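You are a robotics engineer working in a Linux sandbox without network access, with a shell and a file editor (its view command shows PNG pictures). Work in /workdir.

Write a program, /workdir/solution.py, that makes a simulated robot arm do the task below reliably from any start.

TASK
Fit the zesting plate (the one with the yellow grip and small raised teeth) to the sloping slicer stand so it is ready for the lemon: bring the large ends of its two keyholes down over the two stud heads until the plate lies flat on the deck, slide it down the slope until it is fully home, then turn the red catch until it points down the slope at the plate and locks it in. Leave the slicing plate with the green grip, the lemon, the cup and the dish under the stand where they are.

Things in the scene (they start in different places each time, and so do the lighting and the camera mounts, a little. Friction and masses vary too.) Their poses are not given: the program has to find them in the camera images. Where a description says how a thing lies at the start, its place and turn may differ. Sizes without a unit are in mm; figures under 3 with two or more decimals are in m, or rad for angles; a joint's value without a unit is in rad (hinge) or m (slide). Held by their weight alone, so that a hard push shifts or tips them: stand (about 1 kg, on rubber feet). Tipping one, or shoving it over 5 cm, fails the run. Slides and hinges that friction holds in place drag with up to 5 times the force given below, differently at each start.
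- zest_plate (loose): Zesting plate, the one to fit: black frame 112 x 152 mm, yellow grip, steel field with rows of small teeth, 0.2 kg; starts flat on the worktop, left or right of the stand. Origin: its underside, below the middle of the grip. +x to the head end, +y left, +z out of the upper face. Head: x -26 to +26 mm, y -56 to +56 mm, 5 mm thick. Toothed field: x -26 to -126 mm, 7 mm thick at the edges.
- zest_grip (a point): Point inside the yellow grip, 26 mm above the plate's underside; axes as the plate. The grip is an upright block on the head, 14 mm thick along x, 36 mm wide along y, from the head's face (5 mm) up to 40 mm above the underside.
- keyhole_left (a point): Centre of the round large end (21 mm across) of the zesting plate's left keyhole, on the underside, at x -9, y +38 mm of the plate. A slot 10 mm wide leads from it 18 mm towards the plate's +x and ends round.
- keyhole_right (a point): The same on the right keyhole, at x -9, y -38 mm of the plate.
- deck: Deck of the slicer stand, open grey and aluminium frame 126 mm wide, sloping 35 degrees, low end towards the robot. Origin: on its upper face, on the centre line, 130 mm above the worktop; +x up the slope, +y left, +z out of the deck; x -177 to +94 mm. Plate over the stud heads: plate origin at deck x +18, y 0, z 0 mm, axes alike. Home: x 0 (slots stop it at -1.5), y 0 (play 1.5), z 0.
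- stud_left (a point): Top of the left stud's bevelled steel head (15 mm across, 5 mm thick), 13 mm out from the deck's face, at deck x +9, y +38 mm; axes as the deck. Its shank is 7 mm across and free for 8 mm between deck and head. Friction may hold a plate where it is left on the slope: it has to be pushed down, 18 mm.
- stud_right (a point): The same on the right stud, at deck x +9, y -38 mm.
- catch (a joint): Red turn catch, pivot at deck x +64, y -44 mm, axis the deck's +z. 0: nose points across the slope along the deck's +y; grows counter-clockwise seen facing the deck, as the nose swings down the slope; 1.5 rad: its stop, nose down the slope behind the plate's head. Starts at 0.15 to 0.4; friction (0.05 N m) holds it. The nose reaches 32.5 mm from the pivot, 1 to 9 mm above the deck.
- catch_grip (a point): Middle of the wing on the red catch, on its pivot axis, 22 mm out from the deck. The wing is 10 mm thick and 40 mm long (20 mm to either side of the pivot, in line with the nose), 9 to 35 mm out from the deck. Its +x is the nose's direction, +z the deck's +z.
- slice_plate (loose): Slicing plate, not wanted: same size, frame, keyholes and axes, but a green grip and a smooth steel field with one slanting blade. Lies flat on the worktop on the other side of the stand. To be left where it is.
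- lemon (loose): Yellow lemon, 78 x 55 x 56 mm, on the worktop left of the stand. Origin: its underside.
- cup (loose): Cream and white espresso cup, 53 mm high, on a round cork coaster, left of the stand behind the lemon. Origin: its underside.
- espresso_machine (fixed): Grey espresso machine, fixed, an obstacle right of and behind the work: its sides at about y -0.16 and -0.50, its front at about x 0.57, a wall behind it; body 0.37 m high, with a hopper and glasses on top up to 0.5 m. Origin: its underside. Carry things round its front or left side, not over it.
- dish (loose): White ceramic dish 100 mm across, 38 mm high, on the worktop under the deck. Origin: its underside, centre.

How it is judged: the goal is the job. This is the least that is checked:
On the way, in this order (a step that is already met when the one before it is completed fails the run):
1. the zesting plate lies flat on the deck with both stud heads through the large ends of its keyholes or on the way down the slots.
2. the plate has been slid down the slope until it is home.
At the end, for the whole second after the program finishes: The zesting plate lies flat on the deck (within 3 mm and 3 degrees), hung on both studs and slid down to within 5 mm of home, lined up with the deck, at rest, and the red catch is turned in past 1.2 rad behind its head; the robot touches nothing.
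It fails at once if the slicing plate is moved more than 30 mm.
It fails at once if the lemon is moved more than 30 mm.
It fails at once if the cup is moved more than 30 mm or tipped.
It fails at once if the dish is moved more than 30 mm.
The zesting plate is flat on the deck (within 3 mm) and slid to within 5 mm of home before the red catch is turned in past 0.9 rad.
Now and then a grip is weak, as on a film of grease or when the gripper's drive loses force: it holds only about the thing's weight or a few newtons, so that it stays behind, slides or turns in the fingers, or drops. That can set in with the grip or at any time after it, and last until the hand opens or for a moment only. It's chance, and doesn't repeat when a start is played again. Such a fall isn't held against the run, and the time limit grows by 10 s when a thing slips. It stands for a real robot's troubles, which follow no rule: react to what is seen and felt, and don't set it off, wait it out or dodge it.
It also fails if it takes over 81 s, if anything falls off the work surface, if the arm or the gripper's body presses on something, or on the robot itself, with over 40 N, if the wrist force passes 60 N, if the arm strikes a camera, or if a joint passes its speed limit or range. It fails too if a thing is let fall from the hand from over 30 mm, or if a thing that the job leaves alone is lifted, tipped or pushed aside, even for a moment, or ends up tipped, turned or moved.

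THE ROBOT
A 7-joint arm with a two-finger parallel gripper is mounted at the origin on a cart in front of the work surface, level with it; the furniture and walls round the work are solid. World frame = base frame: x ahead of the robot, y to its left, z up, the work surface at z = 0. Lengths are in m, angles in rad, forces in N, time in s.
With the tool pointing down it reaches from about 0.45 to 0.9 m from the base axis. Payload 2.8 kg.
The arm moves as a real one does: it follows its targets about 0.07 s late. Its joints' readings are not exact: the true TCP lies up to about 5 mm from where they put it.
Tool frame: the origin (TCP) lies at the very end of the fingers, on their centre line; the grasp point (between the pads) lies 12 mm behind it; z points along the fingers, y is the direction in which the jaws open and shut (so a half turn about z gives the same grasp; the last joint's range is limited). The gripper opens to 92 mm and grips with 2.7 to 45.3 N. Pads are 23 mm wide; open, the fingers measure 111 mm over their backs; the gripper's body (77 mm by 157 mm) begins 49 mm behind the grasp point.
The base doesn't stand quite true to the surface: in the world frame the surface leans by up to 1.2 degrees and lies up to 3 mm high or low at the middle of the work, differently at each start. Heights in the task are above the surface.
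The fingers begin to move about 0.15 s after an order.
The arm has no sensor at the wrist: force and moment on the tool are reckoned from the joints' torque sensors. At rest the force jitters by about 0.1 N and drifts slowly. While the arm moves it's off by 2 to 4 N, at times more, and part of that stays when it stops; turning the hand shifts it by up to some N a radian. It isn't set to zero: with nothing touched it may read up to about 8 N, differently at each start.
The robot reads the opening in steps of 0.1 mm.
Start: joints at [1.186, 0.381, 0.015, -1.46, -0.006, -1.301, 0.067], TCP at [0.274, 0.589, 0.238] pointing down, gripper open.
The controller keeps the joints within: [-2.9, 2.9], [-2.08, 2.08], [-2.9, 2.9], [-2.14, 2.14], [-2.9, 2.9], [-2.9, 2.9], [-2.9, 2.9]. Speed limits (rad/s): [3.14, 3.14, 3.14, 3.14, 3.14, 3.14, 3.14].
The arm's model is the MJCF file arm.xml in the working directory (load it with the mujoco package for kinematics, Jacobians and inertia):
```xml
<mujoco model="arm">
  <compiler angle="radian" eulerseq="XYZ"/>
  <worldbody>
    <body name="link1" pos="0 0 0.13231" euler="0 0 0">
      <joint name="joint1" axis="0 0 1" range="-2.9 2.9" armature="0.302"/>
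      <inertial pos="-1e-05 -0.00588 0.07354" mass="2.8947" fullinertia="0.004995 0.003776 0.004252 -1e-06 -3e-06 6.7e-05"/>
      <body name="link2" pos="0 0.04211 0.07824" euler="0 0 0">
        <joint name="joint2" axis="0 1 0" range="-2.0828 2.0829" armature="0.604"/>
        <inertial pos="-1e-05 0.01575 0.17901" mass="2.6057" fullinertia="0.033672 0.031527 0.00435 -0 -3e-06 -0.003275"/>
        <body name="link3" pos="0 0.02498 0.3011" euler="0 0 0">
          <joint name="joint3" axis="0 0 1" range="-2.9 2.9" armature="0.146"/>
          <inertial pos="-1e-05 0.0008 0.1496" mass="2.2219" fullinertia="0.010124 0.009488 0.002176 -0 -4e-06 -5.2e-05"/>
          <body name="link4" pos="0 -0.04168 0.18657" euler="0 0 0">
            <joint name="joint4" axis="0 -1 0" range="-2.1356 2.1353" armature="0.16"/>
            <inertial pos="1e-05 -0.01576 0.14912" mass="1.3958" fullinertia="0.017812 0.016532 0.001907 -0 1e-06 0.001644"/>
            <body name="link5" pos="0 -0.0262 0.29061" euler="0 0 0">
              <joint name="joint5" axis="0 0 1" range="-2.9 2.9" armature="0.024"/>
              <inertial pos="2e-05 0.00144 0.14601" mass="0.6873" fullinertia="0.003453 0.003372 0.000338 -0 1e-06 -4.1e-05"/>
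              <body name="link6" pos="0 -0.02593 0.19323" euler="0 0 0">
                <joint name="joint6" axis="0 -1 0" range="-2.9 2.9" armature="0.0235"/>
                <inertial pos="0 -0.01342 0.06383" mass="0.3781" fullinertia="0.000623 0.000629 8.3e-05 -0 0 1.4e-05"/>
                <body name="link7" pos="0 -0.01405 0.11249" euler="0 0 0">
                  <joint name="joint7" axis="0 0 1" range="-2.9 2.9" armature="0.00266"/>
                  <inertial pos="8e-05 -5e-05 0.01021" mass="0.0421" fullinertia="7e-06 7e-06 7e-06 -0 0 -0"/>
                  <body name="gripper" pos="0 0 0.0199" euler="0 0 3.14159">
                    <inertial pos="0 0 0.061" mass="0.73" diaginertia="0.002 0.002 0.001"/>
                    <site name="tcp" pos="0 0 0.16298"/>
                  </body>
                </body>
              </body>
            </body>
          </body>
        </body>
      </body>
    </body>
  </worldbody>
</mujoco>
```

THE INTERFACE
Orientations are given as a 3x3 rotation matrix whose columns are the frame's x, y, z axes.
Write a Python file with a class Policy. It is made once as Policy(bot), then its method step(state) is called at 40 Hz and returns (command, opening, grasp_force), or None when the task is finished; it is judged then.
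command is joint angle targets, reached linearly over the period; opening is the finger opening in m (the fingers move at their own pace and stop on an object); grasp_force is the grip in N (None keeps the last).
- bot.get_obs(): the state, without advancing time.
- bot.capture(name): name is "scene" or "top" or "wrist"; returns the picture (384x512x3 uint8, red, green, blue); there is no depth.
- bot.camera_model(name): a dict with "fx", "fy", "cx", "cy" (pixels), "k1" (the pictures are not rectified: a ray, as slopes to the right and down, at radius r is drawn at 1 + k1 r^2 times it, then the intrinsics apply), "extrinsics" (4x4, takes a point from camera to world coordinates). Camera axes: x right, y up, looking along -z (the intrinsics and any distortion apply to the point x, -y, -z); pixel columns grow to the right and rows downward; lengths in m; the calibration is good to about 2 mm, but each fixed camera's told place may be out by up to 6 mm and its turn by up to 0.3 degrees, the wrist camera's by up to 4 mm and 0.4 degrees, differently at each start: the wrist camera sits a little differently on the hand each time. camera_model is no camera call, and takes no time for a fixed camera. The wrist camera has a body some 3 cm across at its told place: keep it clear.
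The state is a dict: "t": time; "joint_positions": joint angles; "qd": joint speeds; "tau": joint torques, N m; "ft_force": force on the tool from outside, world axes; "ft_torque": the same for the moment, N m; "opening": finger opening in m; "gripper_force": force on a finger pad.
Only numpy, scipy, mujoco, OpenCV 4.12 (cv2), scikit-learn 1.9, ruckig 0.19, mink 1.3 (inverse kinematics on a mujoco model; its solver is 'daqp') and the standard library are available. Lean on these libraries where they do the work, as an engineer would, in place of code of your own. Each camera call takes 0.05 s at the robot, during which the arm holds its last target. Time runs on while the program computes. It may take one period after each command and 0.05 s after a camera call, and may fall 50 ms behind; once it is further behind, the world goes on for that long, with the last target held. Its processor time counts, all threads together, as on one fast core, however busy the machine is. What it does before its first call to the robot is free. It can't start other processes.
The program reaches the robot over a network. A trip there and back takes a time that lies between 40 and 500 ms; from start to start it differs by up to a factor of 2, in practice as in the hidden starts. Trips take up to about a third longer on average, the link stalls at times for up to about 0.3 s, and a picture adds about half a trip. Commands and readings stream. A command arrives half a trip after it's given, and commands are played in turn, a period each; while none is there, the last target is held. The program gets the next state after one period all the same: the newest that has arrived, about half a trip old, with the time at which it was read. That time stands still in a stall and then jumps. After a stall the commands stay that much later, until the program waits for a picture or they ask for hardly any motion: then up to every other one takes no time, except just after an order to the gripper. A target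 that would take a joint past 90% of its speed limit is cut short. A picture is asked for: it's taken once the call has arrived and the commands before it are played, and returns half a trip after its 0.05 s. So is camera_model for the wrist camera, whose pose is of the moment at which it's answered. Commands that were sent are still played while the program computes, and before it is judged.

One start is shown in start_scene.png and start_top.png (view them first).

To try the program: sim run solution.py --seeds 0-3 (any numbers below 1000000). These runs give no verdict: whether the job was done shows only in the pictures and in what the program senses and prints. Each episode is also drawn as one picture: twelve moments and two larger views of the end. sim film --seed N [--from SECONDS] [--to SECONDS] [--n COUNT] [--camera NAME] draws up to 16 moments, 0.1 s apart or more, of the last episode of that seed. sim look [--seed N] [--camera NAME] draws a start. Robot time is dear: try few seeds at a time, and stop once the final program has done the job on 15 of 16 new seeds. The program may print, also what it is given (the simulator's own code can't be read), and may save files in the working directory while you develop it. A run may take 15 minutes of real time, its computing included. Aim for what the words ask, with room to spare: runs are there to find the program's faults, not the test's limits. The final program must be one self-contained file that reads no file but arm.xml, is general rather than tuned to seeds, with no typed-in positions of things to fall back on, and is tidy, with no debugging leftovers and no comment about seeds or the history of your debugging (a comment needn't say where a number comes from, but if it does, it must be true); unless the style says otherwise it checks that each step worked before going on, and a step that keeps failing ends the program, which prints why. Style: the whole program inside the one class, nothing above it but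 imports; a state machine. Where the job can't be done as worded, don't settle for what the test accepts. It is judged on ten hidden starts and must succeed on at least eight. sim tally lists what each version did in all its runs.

View /workdir/start_scene.png

View /workdir/start_top.png

```bash
cd /workdir; ls -la; sim --help; cat arm.xml | head -5; nproc; python -V
```

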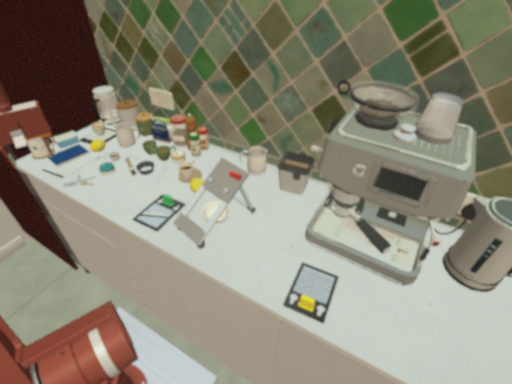

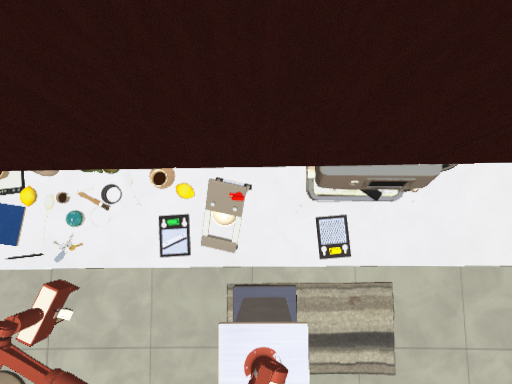

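```text
total 568
drwxr-xr-x  3 agent agent   4096 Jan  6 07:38 .
drwxr-xr-x 23 root  root    4096 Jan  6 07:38 ..
-rw-r--r--  1 agent agent   2398 Jan  1  1970 arm.xml
drwxr-xr-x  2 agent agent   4096 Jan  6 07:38 pics
-rw-r--r--  1 agent agent 295746 Jan  1  1970 start_scene.png
-rw-r--r--  1 agent agent 263808 Jan  1  1970 start_top.png
usage: sim [-h] {run,look,film,tally} ...

positional arguments:
  {run,look,film,tally}

options:
  -h, --help            show this help message and exit
<mujoco model="arm">
  <compiler angle="radian" eulerseq="XYZ"/>
  <worldbody>
    <body name="link1" pos="0 0 0.13231" euler="0 0 0">
      <joint name="joint1" axis="0 0 1" range="-2.9 2.9" armature="0.302"/>
4
Python 3.13.15
```

```bash
cd /workdir; for c in run look film tally; do sim $c --help; done; ls pics; sim tally; for s in 1 2 3 4; do sim look --seed $s; done
```

```text
usage: sim run [-h] [--seeds SEEDS] [--film] program

positional arguments:
  program

options:
  -h, --help     show this help message and exit
  --seeds SEEDS
  --film
usage: sim look [-h] [--seed SEED] [--camera CAMERA]

options:
  -h, --help       show this help message and exit
  --seed SEED
  --camera CAMERA
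usage: sim film [-h] [--seed SEED] [--from START] [--to STOP] [--n N]
                [--camera CAMERA]

options:
  -h, --help       show this help message and exit
  --seed SEED
  --from START
  --to STOP
  --n N
  --camera CAMERA
usage: sim tally [-h] [program]

positional arguments:
  program

options:
  -h, --help  show this help message and exit
no runs yet
picture: /workdir/pics/look_1.png
picture: /workdir/pics/look_2.png
picture: /workdir/pics/look_3.png
picture: /workdir/pics/look_4.png
```

View /workdir/pics/look_1.png

View /workdir/pics/look_2.png

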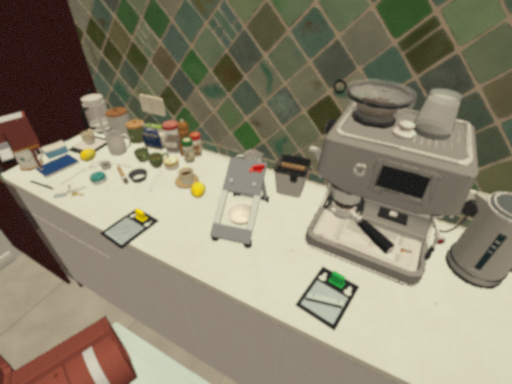

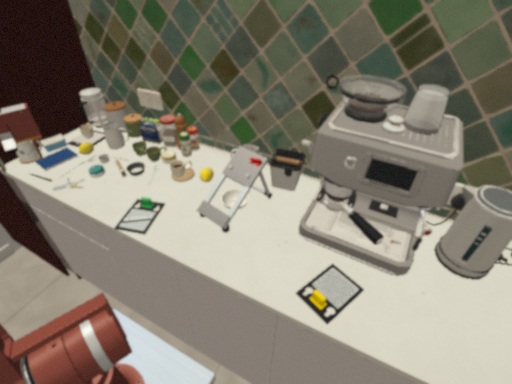

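```bash
cd /workdir; mkdir -p dev; for s in $(seq 0 15); do sim look --seed $s --camera top >/dev/null; cp pics/look_$s*.png dev/top_$s.png 2>/dev/null || ls pics; done; ls pics; sim look --seed 0 --camera wrist
```

```text
look_1.png
look_2.png
look_3.png
look_4.png
look_5.png
look_1.png
look_10.png
look_11.png
look_12.png
look_13.png
look_14.png
look_15.png
look_16.png
look_17.png
look_18.png
look_19.png
look_2.png
look_20.png
look_3.png
look_4.png
look_5.png
look_6.png
look_7.png
look_8.png
look_9.png
picture: /workdir/pics/look_21.png
```

```bash
cd /workdir; rm dev/*; python -c "
import cv2,numpy as np
ims=[cv2.resize(cv2.imread(f'pics/look_{i}.png')[150:290,120:400],None,fx=1.7,fy=1.7,interpolation=cv2.INTER_CUBIC) for i in range(5,21)]
cv2.imwrite('dev/m.png',np.vstack([np.hstack(ims[i*4:i*4+4]) for i in range(4)]))"
```

View /workdir/dev/m.png

View /workdir/pics/look_21.png

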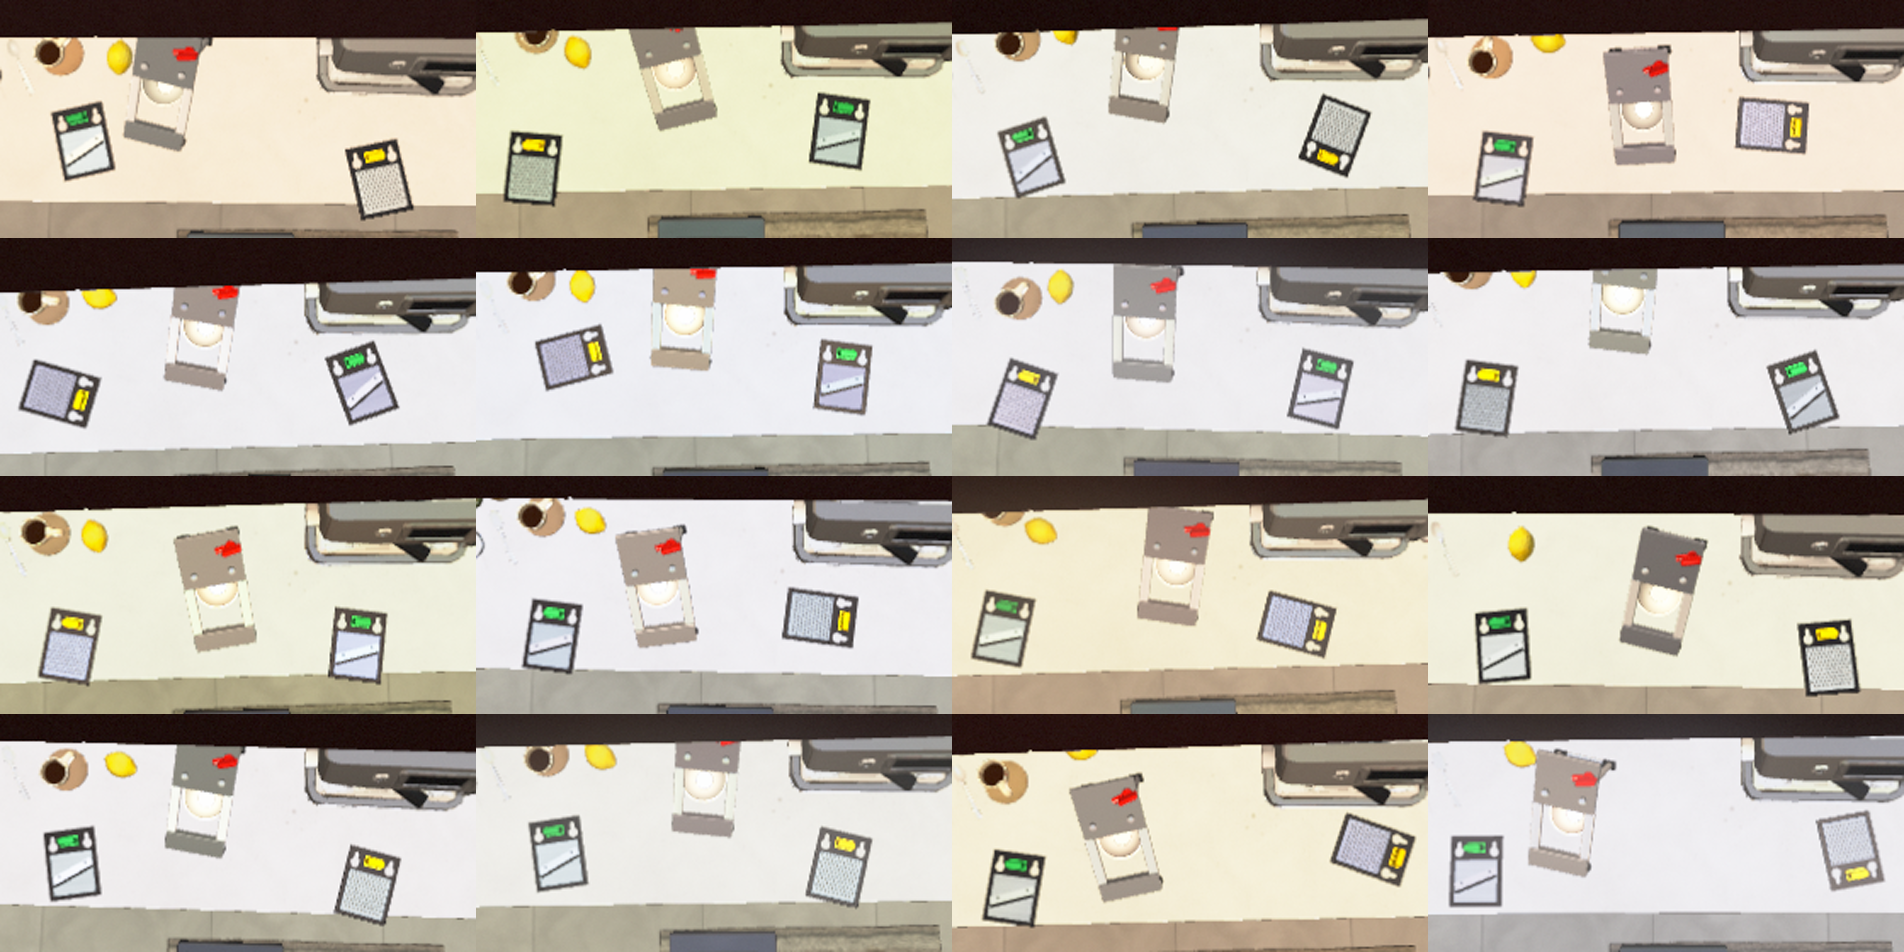

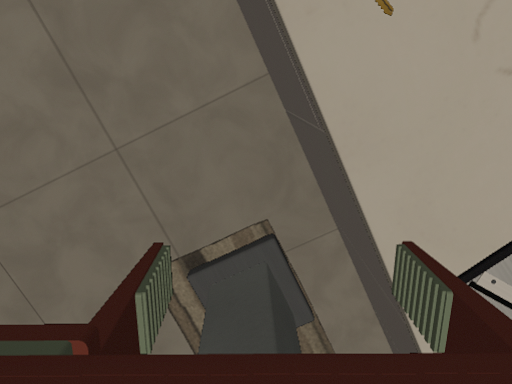

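```bash
cd /workdir; cat > dev/p0.py <<'E'
import numpy as np, pickle, mujoco
class Policy:
    def __init__(s,bot):
        s.bot=bot; s.n=0
    def step(s,st):
        np.set_printoptions(precision=4,suppress=True)
        d={'st':st}
        print(st)
        for c in ('scene','top','wrist'):
            d[c]=(s.bot.capture(c),s.bot.camera_model(c)); print(c,d[c][1], s.bot.get_obs()['t'])
        pickle.dump(d,open('dev/p0.pkl','wb'))
        return None
E
sim run dev/p0.py --seeds 0
```

```text
seed 0: ran (2.38 s)
  peaks (forces smoothed over 0.04 s; joint_speed as a share of its limit): {'wrist_N': 0.07, 'joint_speed': 0.0}
  printed:
    {'t': 0.0, 'joint_positions': array([ 1.1882,  0.3809,  0.0177, -1.46  , -0.0031, -1.3008,  0.0688]), 'qd': array([-0.0002, -0.0006, -0.0003,  0.0002,  0.002 ,  0.0016, -0.0001]), 'tau': array([  0.8105, -28.2575,  -0.5398,  12.5944,  -0.1618,  -1.2483,
            -0.1396]), 'ft_force': array([ 2.4927,  2.6655, -4.3291]), 'ft_torque': array([ 0.3202, -0.5812, -0.1743]), 'gripper_force': 0.0, 'opening': 0.09165}
    scene {'fx': 291.3557193269731, 'fy': 291.3557193269731, 'cx': 253.51569204590504, 'cy': 191.8922191214036, 'k1': -0.03913320185436178, 'extrinsics': array([[ 0.4612,  0.575 , -0.6758, -0.0116],
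           [-0.8866,  0.2673, -0.3775, -0.3457],
           [-0.0364,  0.7733,  0.633 ,  0.6979],
           [ 0.    ,  0.    ,  0.    ,  1.    ]])} 0.2
    top {'fx': 388.37356343810353, 'fy': 388.37356343810353, 'cx': 252.36872074830396, 'cy': 191.8765697066585, 'k1': 0.03736867290348852, 'extrinsics': array([[ 0.0026,  0.9954, -0.0953,  0.4973],
           [-0.9992, -0.0012, -0.0399, -0.0274],
           [-0.0399,  0.0953,  0.9947,  1.4396],
           [ 0.    ,  0.    ,  0.    ,  1.    ]])} 0.5417
    wrist {'fx': 373.8155987519034, 'fy': 373.8155987519034, 'cx': 251.0423911222269, 'cy': 192.81889979239423, 'k1': 0.003715223193325506, 'extrinsics': array([[ 0.907 ,  0.4055,  0.1136,  0.2894],
           [-0.4211,  0.8762,  0.2345,  0.6568],
           [-0.0045, -0.2605,  0.9655,  0.3809],
           [ 0.    ,  0.    ,  0.    ,  1.    ]])} 1.0
1 run
```

```bash
cd /workdir; cat > dev/k.py <<'E'
import numpy as np, pickle, mujoco
np.set_printoptions(precision=4,suppress=True)
m=mujoco.MjModel.from_xml_path('arm.xml');d=mujoco.MjData(m)
def fk(q):
    d.qpos[:]=q;mujoco.mj_kinematics(m,d);T=np.eye(4);T[:3,:3]=d.site_xmat[0].reshape(3,3);T[:3,3]=d.site_xpos[0];return T
if __name__=='__main__':
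    D=pickle.load(open('dev/p0.pkl','rb'))
    T=fk(D['st']['joint_positions']);print(T);print(np.linalg.inv(T)@D['wrist'][1]['extrinsics']); print(d.xpos)
    c=D['top'][1];E=c['extrinsics']
    for u,v in [(256,165),(256,268),(160,220),(330,230),(310,200)]:
        r=E[:3,:3]@[(u-c['cx'])/c['fx'],-(v-c['cy'])/c['fy'],-1];print(u,v,E[:3,3]-r*E[2,3]/r[2])
E
python dev/k.py
```

```text
[[ 0.4206  0.9072 -0.0034  0.2713]
 [ 0.9073 -0.4206  0.0012  0.5907]
 [-0.0003 -0.0036 -1.      0.2382]
 [ 0.      0.      0.      1.    ]]
[[-0.0006  0.9656  0.2602  0.0675]
 [ 1.      0.0003  0.001  -0.0118]
 [ 0.0008  0.2602 -0.9656 -0.1427]
 [ 0.      0.      0.      1.    ]]
[[ 0.      0.      0.    ]
 [ 0.      0.      0.1323]
 [-0.0391  0.0157  0.2106]
 [-0.0205  0.1289  0.4901]
 [ 0.0444  0.1783  0.663 ]
 [ 0.1686  0.4306  0.5853]
 [ 0.2592  0.5954  0.5337]
 [ 0.2719  0.5905  0.4211]
 [ 0.2718  0.5905  0.4012]]
256 165 [0.7364 0.017  0.    ]
256 268 [0.3555 0.0163 0.    ]
160 220 [0.53   0.3755 0.    ]
330 230 [ 0.4945 -0.2546  0.    ]
310 200 [ 0.6047 -0.183   0.    ]
```

```bash
cd /workdir; cat > dev/ik.py <<'E'
import sys; sys.path.insert(0,'dev')
from k import *
from scipy.optimize import least_squares
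from scipy.spatial.transform import Rotation as Ro
def deck(x,y,yaw):
    T=np.eye(4);T[:3,:3]=Ro.from_euler('ZY',[yaw,-np.radians(35)]).as_matrix();T[:3,3]=x,y,.13;return T
def tool(D,p,a):
    T=np.eye(4);T[:3,:3]=Ro.from_euler('z',a).as_matrix()@np.diag([1,-1,-1.]);T[:3,3]=p;return D@T
def ik(T,q3,q0):
    def f(q):
        F=fk(q);return np.r_[F[:3,3]-T[:3,3],.3*Ro.from_matrix(F[:3,:3]@T[:3,:3].T).as_rotvec(),q[2]-q3]
    r=least_squares(f,q0);return r.x,r.cost
if __name__=='__main__':
  for x,y,yaw in [(.56,.05,0),(.56,.05,.3),(.56,.05,-.3),(.58,.2,.3),(.65,.1,0)]:
    print(x,y,yaw)
    for q3 in (-1.2,-.8,-.4,0,.4,.8):
        D=deck(x,y,yaw)
        q,c=ik(tool(D,[.018,0,.04],np.pi/2),q3,[-q3,.2,q3,-2,0,-.5,-1.5]);e=d.xpos[4].copy()
        q2,c=ik(tool(D,[.064,-.044,.015],np.pi/2+1.5),q3,q-[0,0,0,0,0,0,1.5])
        print(q3,q.round(2),q2.round(2),e.round(2),round(c,8))
E
python dev/ik.py
```

```text
0.56 0.05 0
-1.2 [ 1.33  0.38 -1.2  -2.06  0.57 -0.38 -1.78] [ 1.07  0.54 -1.2  -1.92  0.98 -0.54 -3.73] [-0.02  0.15  0.68] 0.0
-0.8 [ 1.03  0.13 -0.8  -2.14 -0.18 -0.33 -1.15] [ 0.84  0.26 -0.8  -1.99  0.34 -0.37 -3.23] [-0.02  0.05  0.7 ] 0.0
-0.4 [ 0.63  0.04 -0.4  -2.19 -0.37 -0.34 -1.02] [ 0.49  0.14 -0.4  -2.06 -0.02 -0.35 -2.94] [-0.01  0.03  0.7 ] 0.0
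0 [ 0.23 -0.02  0.   -2.25 -0.4  -0.34 -1.01] [ 0.11  0.07 -0.   -2.12 -0.18 -0.35 -2.81] [-0.01  0.02  0.7 ] 0.0
0.4 [-0.17 -0.07  0.4  -2.3  -0.33 -0.33 -1.05] [-0.28  0.02  0.4  -2.18 -0.23 -0.34 -2.76] [-0.02  0.03  0.7 ] 0.0
0.8 [-0.56 -0.15  0.8  -2.33 -0.14 -0.32 -1.19] [-0.66 -0.04  0.8  -2.23 -0.18 -0.34 -2.77] [-0.02  0.06  0.7 ] 0.0
0.56 0.05 0.3
-1.2 [ 1.15  0.38 -1.2  -2.02  1.01 -0.56 -2.55] [ 0.94  0.58 -1.2  -1.87  1.23 -0.77 -4.24] [0.01 0.15 0.68] 0.0
-0.8 [ 0.88  0.14 -0.8  -2.07  0.54 -0.42 -2.19] [ 0.72  0.31 -0.8  -1.91  0.82 -0.54 -3.98] [-0.    0.06  0.7 ] 0.0
-0.4 [ 0.49  0.05 -0.4  -2.12  0.36 -0.39 -2.06] [ 0.39  0.18 -0.4  -1.97  0.54 -0.47 -3.78] [-0.01  0.03  0.7 ] 0.0
0 [ 0.09 -0.01  0.   -2.18  0.32 -0.39 -2.04] [ 0.02  0.11  0.   -2.03  0.39 -0.44 -3.66] [-0.01  0.02  0.7 ] 0.0
0.4 [-0.31 -0.06  0.4  -2.23  0.37 -0.39 -2.07] [-0.36  0.06  0.4  -2.09  0.32 -0.42 -3.59] [-0.01  0.03  0.7 ] 0.0
0.8 [-0.71 -0.14  0.8  -2.27  0.53 -0.41 -2.18] [-0.73  0.01  0.8  -2.14  0.31 -0.41 -3.55] [-0.    0.05  0.7 ] 0.0
0.56 0.05 -0.3
-1.2 [ 1.41  0.47 -1.2  -2.05  0.2  -0.4  -1.07] [ 1.19  0.54 -1.2  -1.96  0.56 -0.44 -3.02] [-0.02  0.19  0.66] 0.0
-0.8 [ 1.12  0.18 -0.8  -2.13 -0.55 -0.45 -0.46] [ 0.94  0.25 -0.8  -2.05 -0.28 -0.39 -2.33] [-0.01  0.07  0.7 ] 0.0
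-0.4 [ 0.73  0.08 -0.4  -2.18 -0.73 -0.49 -0.35] [ 0.57  0.13 -0.4  -2.11 -0.57 -0.42 -2.12] [-0.    0.04  0.7 ] 0.0
0 [ 0.33  0.02  0.   -2.23 -0.78 -0.5  -0.32] [ 0.18  0.06  0.   -2.17 -0.67 -0.44 -2.05] [0.   0.03 0.7 ] 0.0
0.4 [-0.06 -0.04  0.4  -2.29 -0.76 -0.5  -0.32] [-0.21  0.01  0.4  -2.22 -0.68 -0.45 -2.02] [0.   0.03 0.7 ] 0.0
0.8 [-0.45 -0.1   0.8  -2.33 -0.67 -0.48 -0.36] [-0.59 -0.05  0.8  -2.27 -0.64 -0.44 -2.03] [-0.    0.04  0.7 ] 0.0
0.58 0.2 0.3
-1.2 [ 1.39  0.56 -1.2  -1.92  1.   -0.53 -2.22] [ 1.19  0.68 -1.2  -1.8   1.17 -0.68 -3.9 ] [-0.01  0.23  0.65] 0.0
-0.8 [ 1.17  0.28 -0.8  -1.99  0.33 -0.36 -1.69] [ 1.    0.4  -0.8  -1.85  0.64 -0.46 -3.54] [0.01 0.11 0.69] 0.0
-0.4 [ 0.82  0.15 -0.4  -2.06 -0.06 -0.33 -1.37] [ 0.69  0.25 -0.4  -1.92  0.22 -0.38 -3.21] [0.02 0.06 0.69] 0.0
0 [ 0.44  0.08  0.   -2.13 -0.24 -0.33 -1.23] [ 0.33  0.17 -0.   -1.99 -0.05 -0.36 -2.99] [0.03 0.04 0.7 ] 0.0
0.4 [ 0.05  0.03  0.4  -2.19 -0.3  -0.33 -1.17] [-0.03  0.13  0.4  -2.06 -0.22 -0.36 -2.84] [0.03 0.03 0.7 ] 0.0
0.8 [-0.32 -0.02  0.8  -2.24 -0.28 -0.33 -1.16] [-0.4   0.09  0.8  -2.12 -0.32 -0.36 -2.72] [0.03 0.03 0.7 ] 0.0
0.65 0.1 0
-1.2 [ 1.16  0.69 -1.2  -1.82  1.01 -0.57 -2.06] [ 0.98  0.78 -1.2  -1.71  1.15 -0.68 -3.71] [0.06 0.28 0.61] 0.0
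-0.8 [ 0.97  0.4  -0.8  -1.89  0.31 -0.38 -1.52] [ 0.81  0.49 -0.8  -1.76  0.57 -0.46 -3.33] [0.06 0.16 0.67] 0.0
-0.4 [ 0.65  0.25 -0.4  -1.97 -0.2  -0.36 -1.12] [ 0.52  0.33 -0.4  -1.84  0.06 -0.39 -2.94] [0.07 0.09 0.69] 0.0
0 [ 0.28  0.17 -0.   -2.04 -0.46 -0.37 -0.9 ] [ 0.18  0.25 -0.   -1.92 -0.28 -0.39 -2.66] [0.07 0.05 0.69] 0.0
0.4 [-0.09  0.12  0.4  -2.11 -0.6  -0.39 -0.78] [-0.18  0.2   0.4  -1.99 -0.5  -0.4  -2.47] [0.08 0.02 0.69] 0.0
0.8 [-0.45  0.09  0.8  -2.16 -0.68 -0.41 -0.69] [-0.53  0.19  0.8  -2.05 -0.66 -0.43 -2.32] [0.08 0.   0.69] 0.0
```

```bash
cd /workdir; cat > dev/base.py <<'E'
import cv2
import mink
import mujoco
import numpy as np
from ruckig import InputParameter, Ruckig, Trajectory
from scipy.interpolate import CubicSpline
from scipy.optimize import least_squares
from scipy.spatial.transform import Rotation


class Policy:
    DT = 0.025
    SLOPE = np.radians(35)
    LIMITS = np.array([2.84, 2.0, 2.84, 2.11, 2.84, 2.84, 2.84])

    def __init__(self, bot):
        cv2.setNumThreads(1)
        self.bot = bot
        self.model = mujoco.MjModel.from_xml_path("arm.xml")
        self.arm = mink.Configuration(self.model)
        self.tool_task = mink.FrameTask("tcp", "site", 1.0, 0.3)
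        self.elbow_task = mink.PostureTask(self.model, [0, 0, 0.3, 0, 0, 0, 0])
        self.opening = 0.09
        self.force = 20.0
        self.q = None
        self.machine = self.run()

    def step(self, state):
        self.obs = state
        if self.q is None:
            self.q = np.array(state["joint_positions"])
        try:
            next(self.machine)
        except StopIteration:
            return None
        return self.q.copy(), self.opening, self.force

    @staticmethod
    def pose(xyz=(0, 0, 0), yaw=0.0, pitch=0.0, roll=0.0):
        T = np.eye(4)
        T[:3, :3] = Rotation.from_euler("ZYX", [yaw, pitch, roll]).as_matrix()
        T[:3, 3] = xyz
        return T

    def fk(self, q):
        self.arm.update(q)
        return self.arm.get_transform_frame_to_world("tcp", "site").as_matrix()

    def ik(self, T, swivel, q):
        self.tool_task.set_target(mink.SE3.from_matrix(T))
        self.elbow_task.set_target(np.array([0, 0, swivel, 0, 0, 0, 0.0]))
        self.arm.update(q)
        for _ in range(40):
            dq = mink.solve_ik(self.arm, [self.tool_task, self.elbow_task], 1.0, "daqp", 1e-6, limits=[])
            size = np.abs(dq).max()
            self.arm.integrate_inplace(dq * min(1, 0.4 / max(size, 1e-9)), 1.0)
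            if size < 1e-3:
                return self.arm.q
        return None

    def jmove(self, goal):
        inp = InputParameter(7)
        inp.current_position = self.q; inp.target_position = goal
        inp.max_velocity = [1.2]*4+[1.8]*3; inp.max_acceleration = [2.5]*4+[5]*3; inp.max_jerk = [12]*4+[25]*3
        tr = Trajectory(7); Ruckig(7).calculate(inp, tr)
        for t in np.arange(self.DT, tr.duration + self.DT, self.DT):
            self.q = np.array(tr.at_time(min(t, tr.duration))[0]); yield

    def hold(self, t):
        for _ in range(round(t/self.DT)): yield

    @staticmethod
    def project(cam, P):
        E = cam["extrinsics"]
        p = (P - E[:3, 3]) @ E[:3, :3]
        x, y = p[..., 0] / -p[..., 2], p[..., 1] / p[..., 2]
        k = 1 + cam["k1"] * (x * x + y * y)
        return np.stack([cam["cx"] + cam["fx"] * k * x, cam["cy"] + cam["fy"] * k * y], -1)

    @staticmethod
    def on_level(cam, uv, z):
        K = np.array([[cam["fx"], 0, cam["cx"]], [0, cam["fy"], cam["cy"]], [0, 0, 1]])
        x, y = cv2.undistortPoints(np.array([[uv]], float), K, np.array([cam["k1"], 0, 0, 0]))[0, 0]
        E = cam["extrinsics"]
        ray = E[:3, :3] @ [x, -y, -1]
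        return E[:3, 3] + ray * (z - E[2, 3]) / ray[2]

    @staticmethod
    def sample(img, uv):
        m = uv.reshape(-1, uv.shape[-2], 2).astype(np.float32)
        return cv2.remap(img, m, None, cv2.INTER_LINEAR, borderMode=cv2.BORDER_REPLICATE).reshape(uv.shape[:-1] + img.shape[2:])

    def blobs(self, img, colour):
        r, g, b = np.moveaxis(img.astype(np.float32), 2, 0)
        mask = ((r > 90) & (g < 0.4 * r) & (b < 0.4 * r)) if colour == "red" else ((r > 90) & (g > 0.65 * r) & (g < 1.1*r) & (b < 0.45 * g))
        n, _, stats, centres = cv2.connectedComponentsWithStats(mask.astype(np.uint8))
        return [(centres[i], stats[i, 4]) for i in range(1, n) if stats[i, 4] >= 6]

    def coarse_plate(self, img, cam):
        grey = img.max(2).astype(np.float32)
        s = np.linspace(0, 1, 8)[:, None]
        def ring(d):
            c = np.array([[.026+d, .056+d], [-.126-d, .056+d], [-.126-d, -.056-d], [.026+d, -.056-d]])
            return np.vstack([c[i] * (1 - s) + c[i - 1] * s for i in range(4)])
        pts = np.vstack([ring(-.004), ring(.007)])
        best = (-1e9, None)
        for uv, n in self.blobs(img, "yellow"):
            p = self.on_level(cam, uv, 0.03)
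            if not (0.3 < p[0] < 0.8 and abs(p[1]) < 0.65): continue
            G = np.stack(np.meshgrid(np.arange(-2, 3) * .004 + p[0], np.arange(-2, 3) * .004 + p[1], np.radians(np.arange(0, 360, 4))), -1).reshape(-1, 3)
            c, s_ = np.cos(G[:, 2:]), np.sin(G[:, 2:])
            P = np.stack([G[:, :1] + c * pts[:, 0] - s_ * pts[:, 1], G[:, 1:2] + s_ * pts[:, 0] + c * pts[:, 1], 0 * c * pts[:, 0] + .005], -1)
            v = self.sample(grey, self.project(cam, P))
            sc = v[:, 32:].mean(1) - v[:, :32].mean(1)
            if sc.max() > best[0]: best = (sc.max(), G[sc.argmax()])
        return best
E
cat dev/base.py > dev/p1.py; cat >> dev/p1.py <<'E'

    def snap(self, name, tag):
        img = self.bot.capture(name); o = self.bot.get_obs(); cam = self.bot.camera_model(name)
        self.pics.append((tag, img, cam, o, self.q.copy())); return img, cam
    def run(self):
        import pickle, time
        np.set_printoptions(precision=4, suppress=True)
        self.pics = []
        sc, G = self.coarse_plate(*self.snap("top", "top")); print("plate", sc, G)
        img, cam = self.snap("scene", "scene")
        c = [(n, self.on_level(cam, uv, .18)) for uv, n in self.blobs(img, "red")]
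        c = [(n, p) for n, p in c if .55 < p[0] < .78 and -.15 < p[1] < .25]; print(c)
        p = max(c, key=lambda a: a[0])[1]
        D = self.pose((p[0] - .038, p[1] + .038, .13), 0, -self.SLOPE); print("deck", D[:3, 3])
        self.snap("wrist", "w0")
        def go(T, sw, seed):
            q = self.ik(T, sw, np.array(seed, float)); print(q)
            if q is None or (np.abs(q) > self.LIMITS).any(): print("skip"); return False
            yield from self.jmove(q); yield from self.hold(.4); return True
        yield from go(self.pose((.45,.4,.3), .9, 0, np.pi), -.6, self.q)
        D2 = self.pose(D[:3, 3], 0, -.35)
        for tag, T in [("s1", D2 @ self.pose((0, 0, .11), np.pi / 2, 0, np.pi)), ("s2", D @ self.pose((.018, 0, .06), np.pi / 2, 0, np.pi)),("s3", D @ self.pose((.02, 0, .09), 0, 0, np.pi)), ("s4", D @ self.pose((.064, -.02, .07), -np.pi / 2+.3, 0, np.pi))]:
            if (yield from go(T, -1.1, self.q)): self.snap("wrist", tag)
        self.opening = .03
        yield from go(self.pose((.48, D[1,3], .27), 0, 0, np.pi), -.5, self.q)
        P = self.pose((G[0], G[1], 0), G[2])
        h = (G[2] + np.pi/2 - np.arctan2(G[1], G[0]) + np.pi) % (2*np.pi) - np.pi
        a = np.arctan2(G[1], G[0])
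        yield from go(self.pose((.45, G[1], .22), a, 0, np.pi), 0, [a,.3,0,-1.7,0,-1.1,0])
        if (yield from go(P @ self.pose((-.02, 0, .09), np.pi / 2, 0, np.pi), 0, [a,.3,0,-1.7,0,-1.1,-h])): self.snap("wrist", "p1")
        if G[0] < .47 or G[1] > 0 or abs(h) > 1.4:
            if (yield from go(P @ self.pose((0, 0, .05), np.pi / 2, 0, np.pi), 0, self.q)): self.snap("wrist", "p2")
        pickle.dump((self.pics, self.log), open("dev/d_%d.pkl" % (abs(G[1]) * 1e4), "wb")); print("dev/d_%d.pkl" % (abs(G[1]) * 1e4))
    log = []
    _step = step
    def step(self, s):
        r = self._step(s); self.log.append((s, r)); return r
E
python - <<'E'
import sys,pickle,time;sys.path.insert(0,'dev')
from p1 import *
D=pickle.load(open('dev/p0.pkl','rb'))
class B:
    def capture(s,n):return D[n][0]
    def camera_model(s,n):return D[n][1]
    def get_obs(s):return D['st']
p=Policy(B());n=0;t=time.time()
while p.step(D['st']):n+=1
print(n*.025,time.time()-t)
E
rm dev/d_*
```

```text
plate 157.13354 [ 0.4551 -0.2872  0.2094]
[(np.int32(20), array([0.6522, 0.101 , 0.18  ]))]
deck [0.6142 0.139  0.13  ]
[ 1.2316  0.4017 -0.6    -1.4018  0.2257 -1.4067 -0.2679]
[ 1.2387  0.4615 -1.1    -1.7267  0.4227 -0.8756 -1.5358]
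[ 1.3283  0.4713 -1.1    -1.9222  0.4616 -0.4365 -1.5337]
[ 1.4008  0.3561 -1.1    -1.9475  0.1802 -0.4573  0.2825]
[ 1.2357  0.4707 -1.1    -1.827   0.4917 -0.5214  1.2252]
[ 0.8219  0.1557 -0.5    -1.711   0.0773 -1.2945  0.3058]
[-0.4916  0.1681 -0.     -1.775  -0.     -1.1985  0.0713]
[-0.5117  0.2858 -0.     -1.9357 -0.     -0.9201 -2.2919]
[-0.4871  0.3655  0.     -1.9297  0.     -0.8464 -2.2673]
dev/d_2871.pkl
15.125 0.03588724136352539
```

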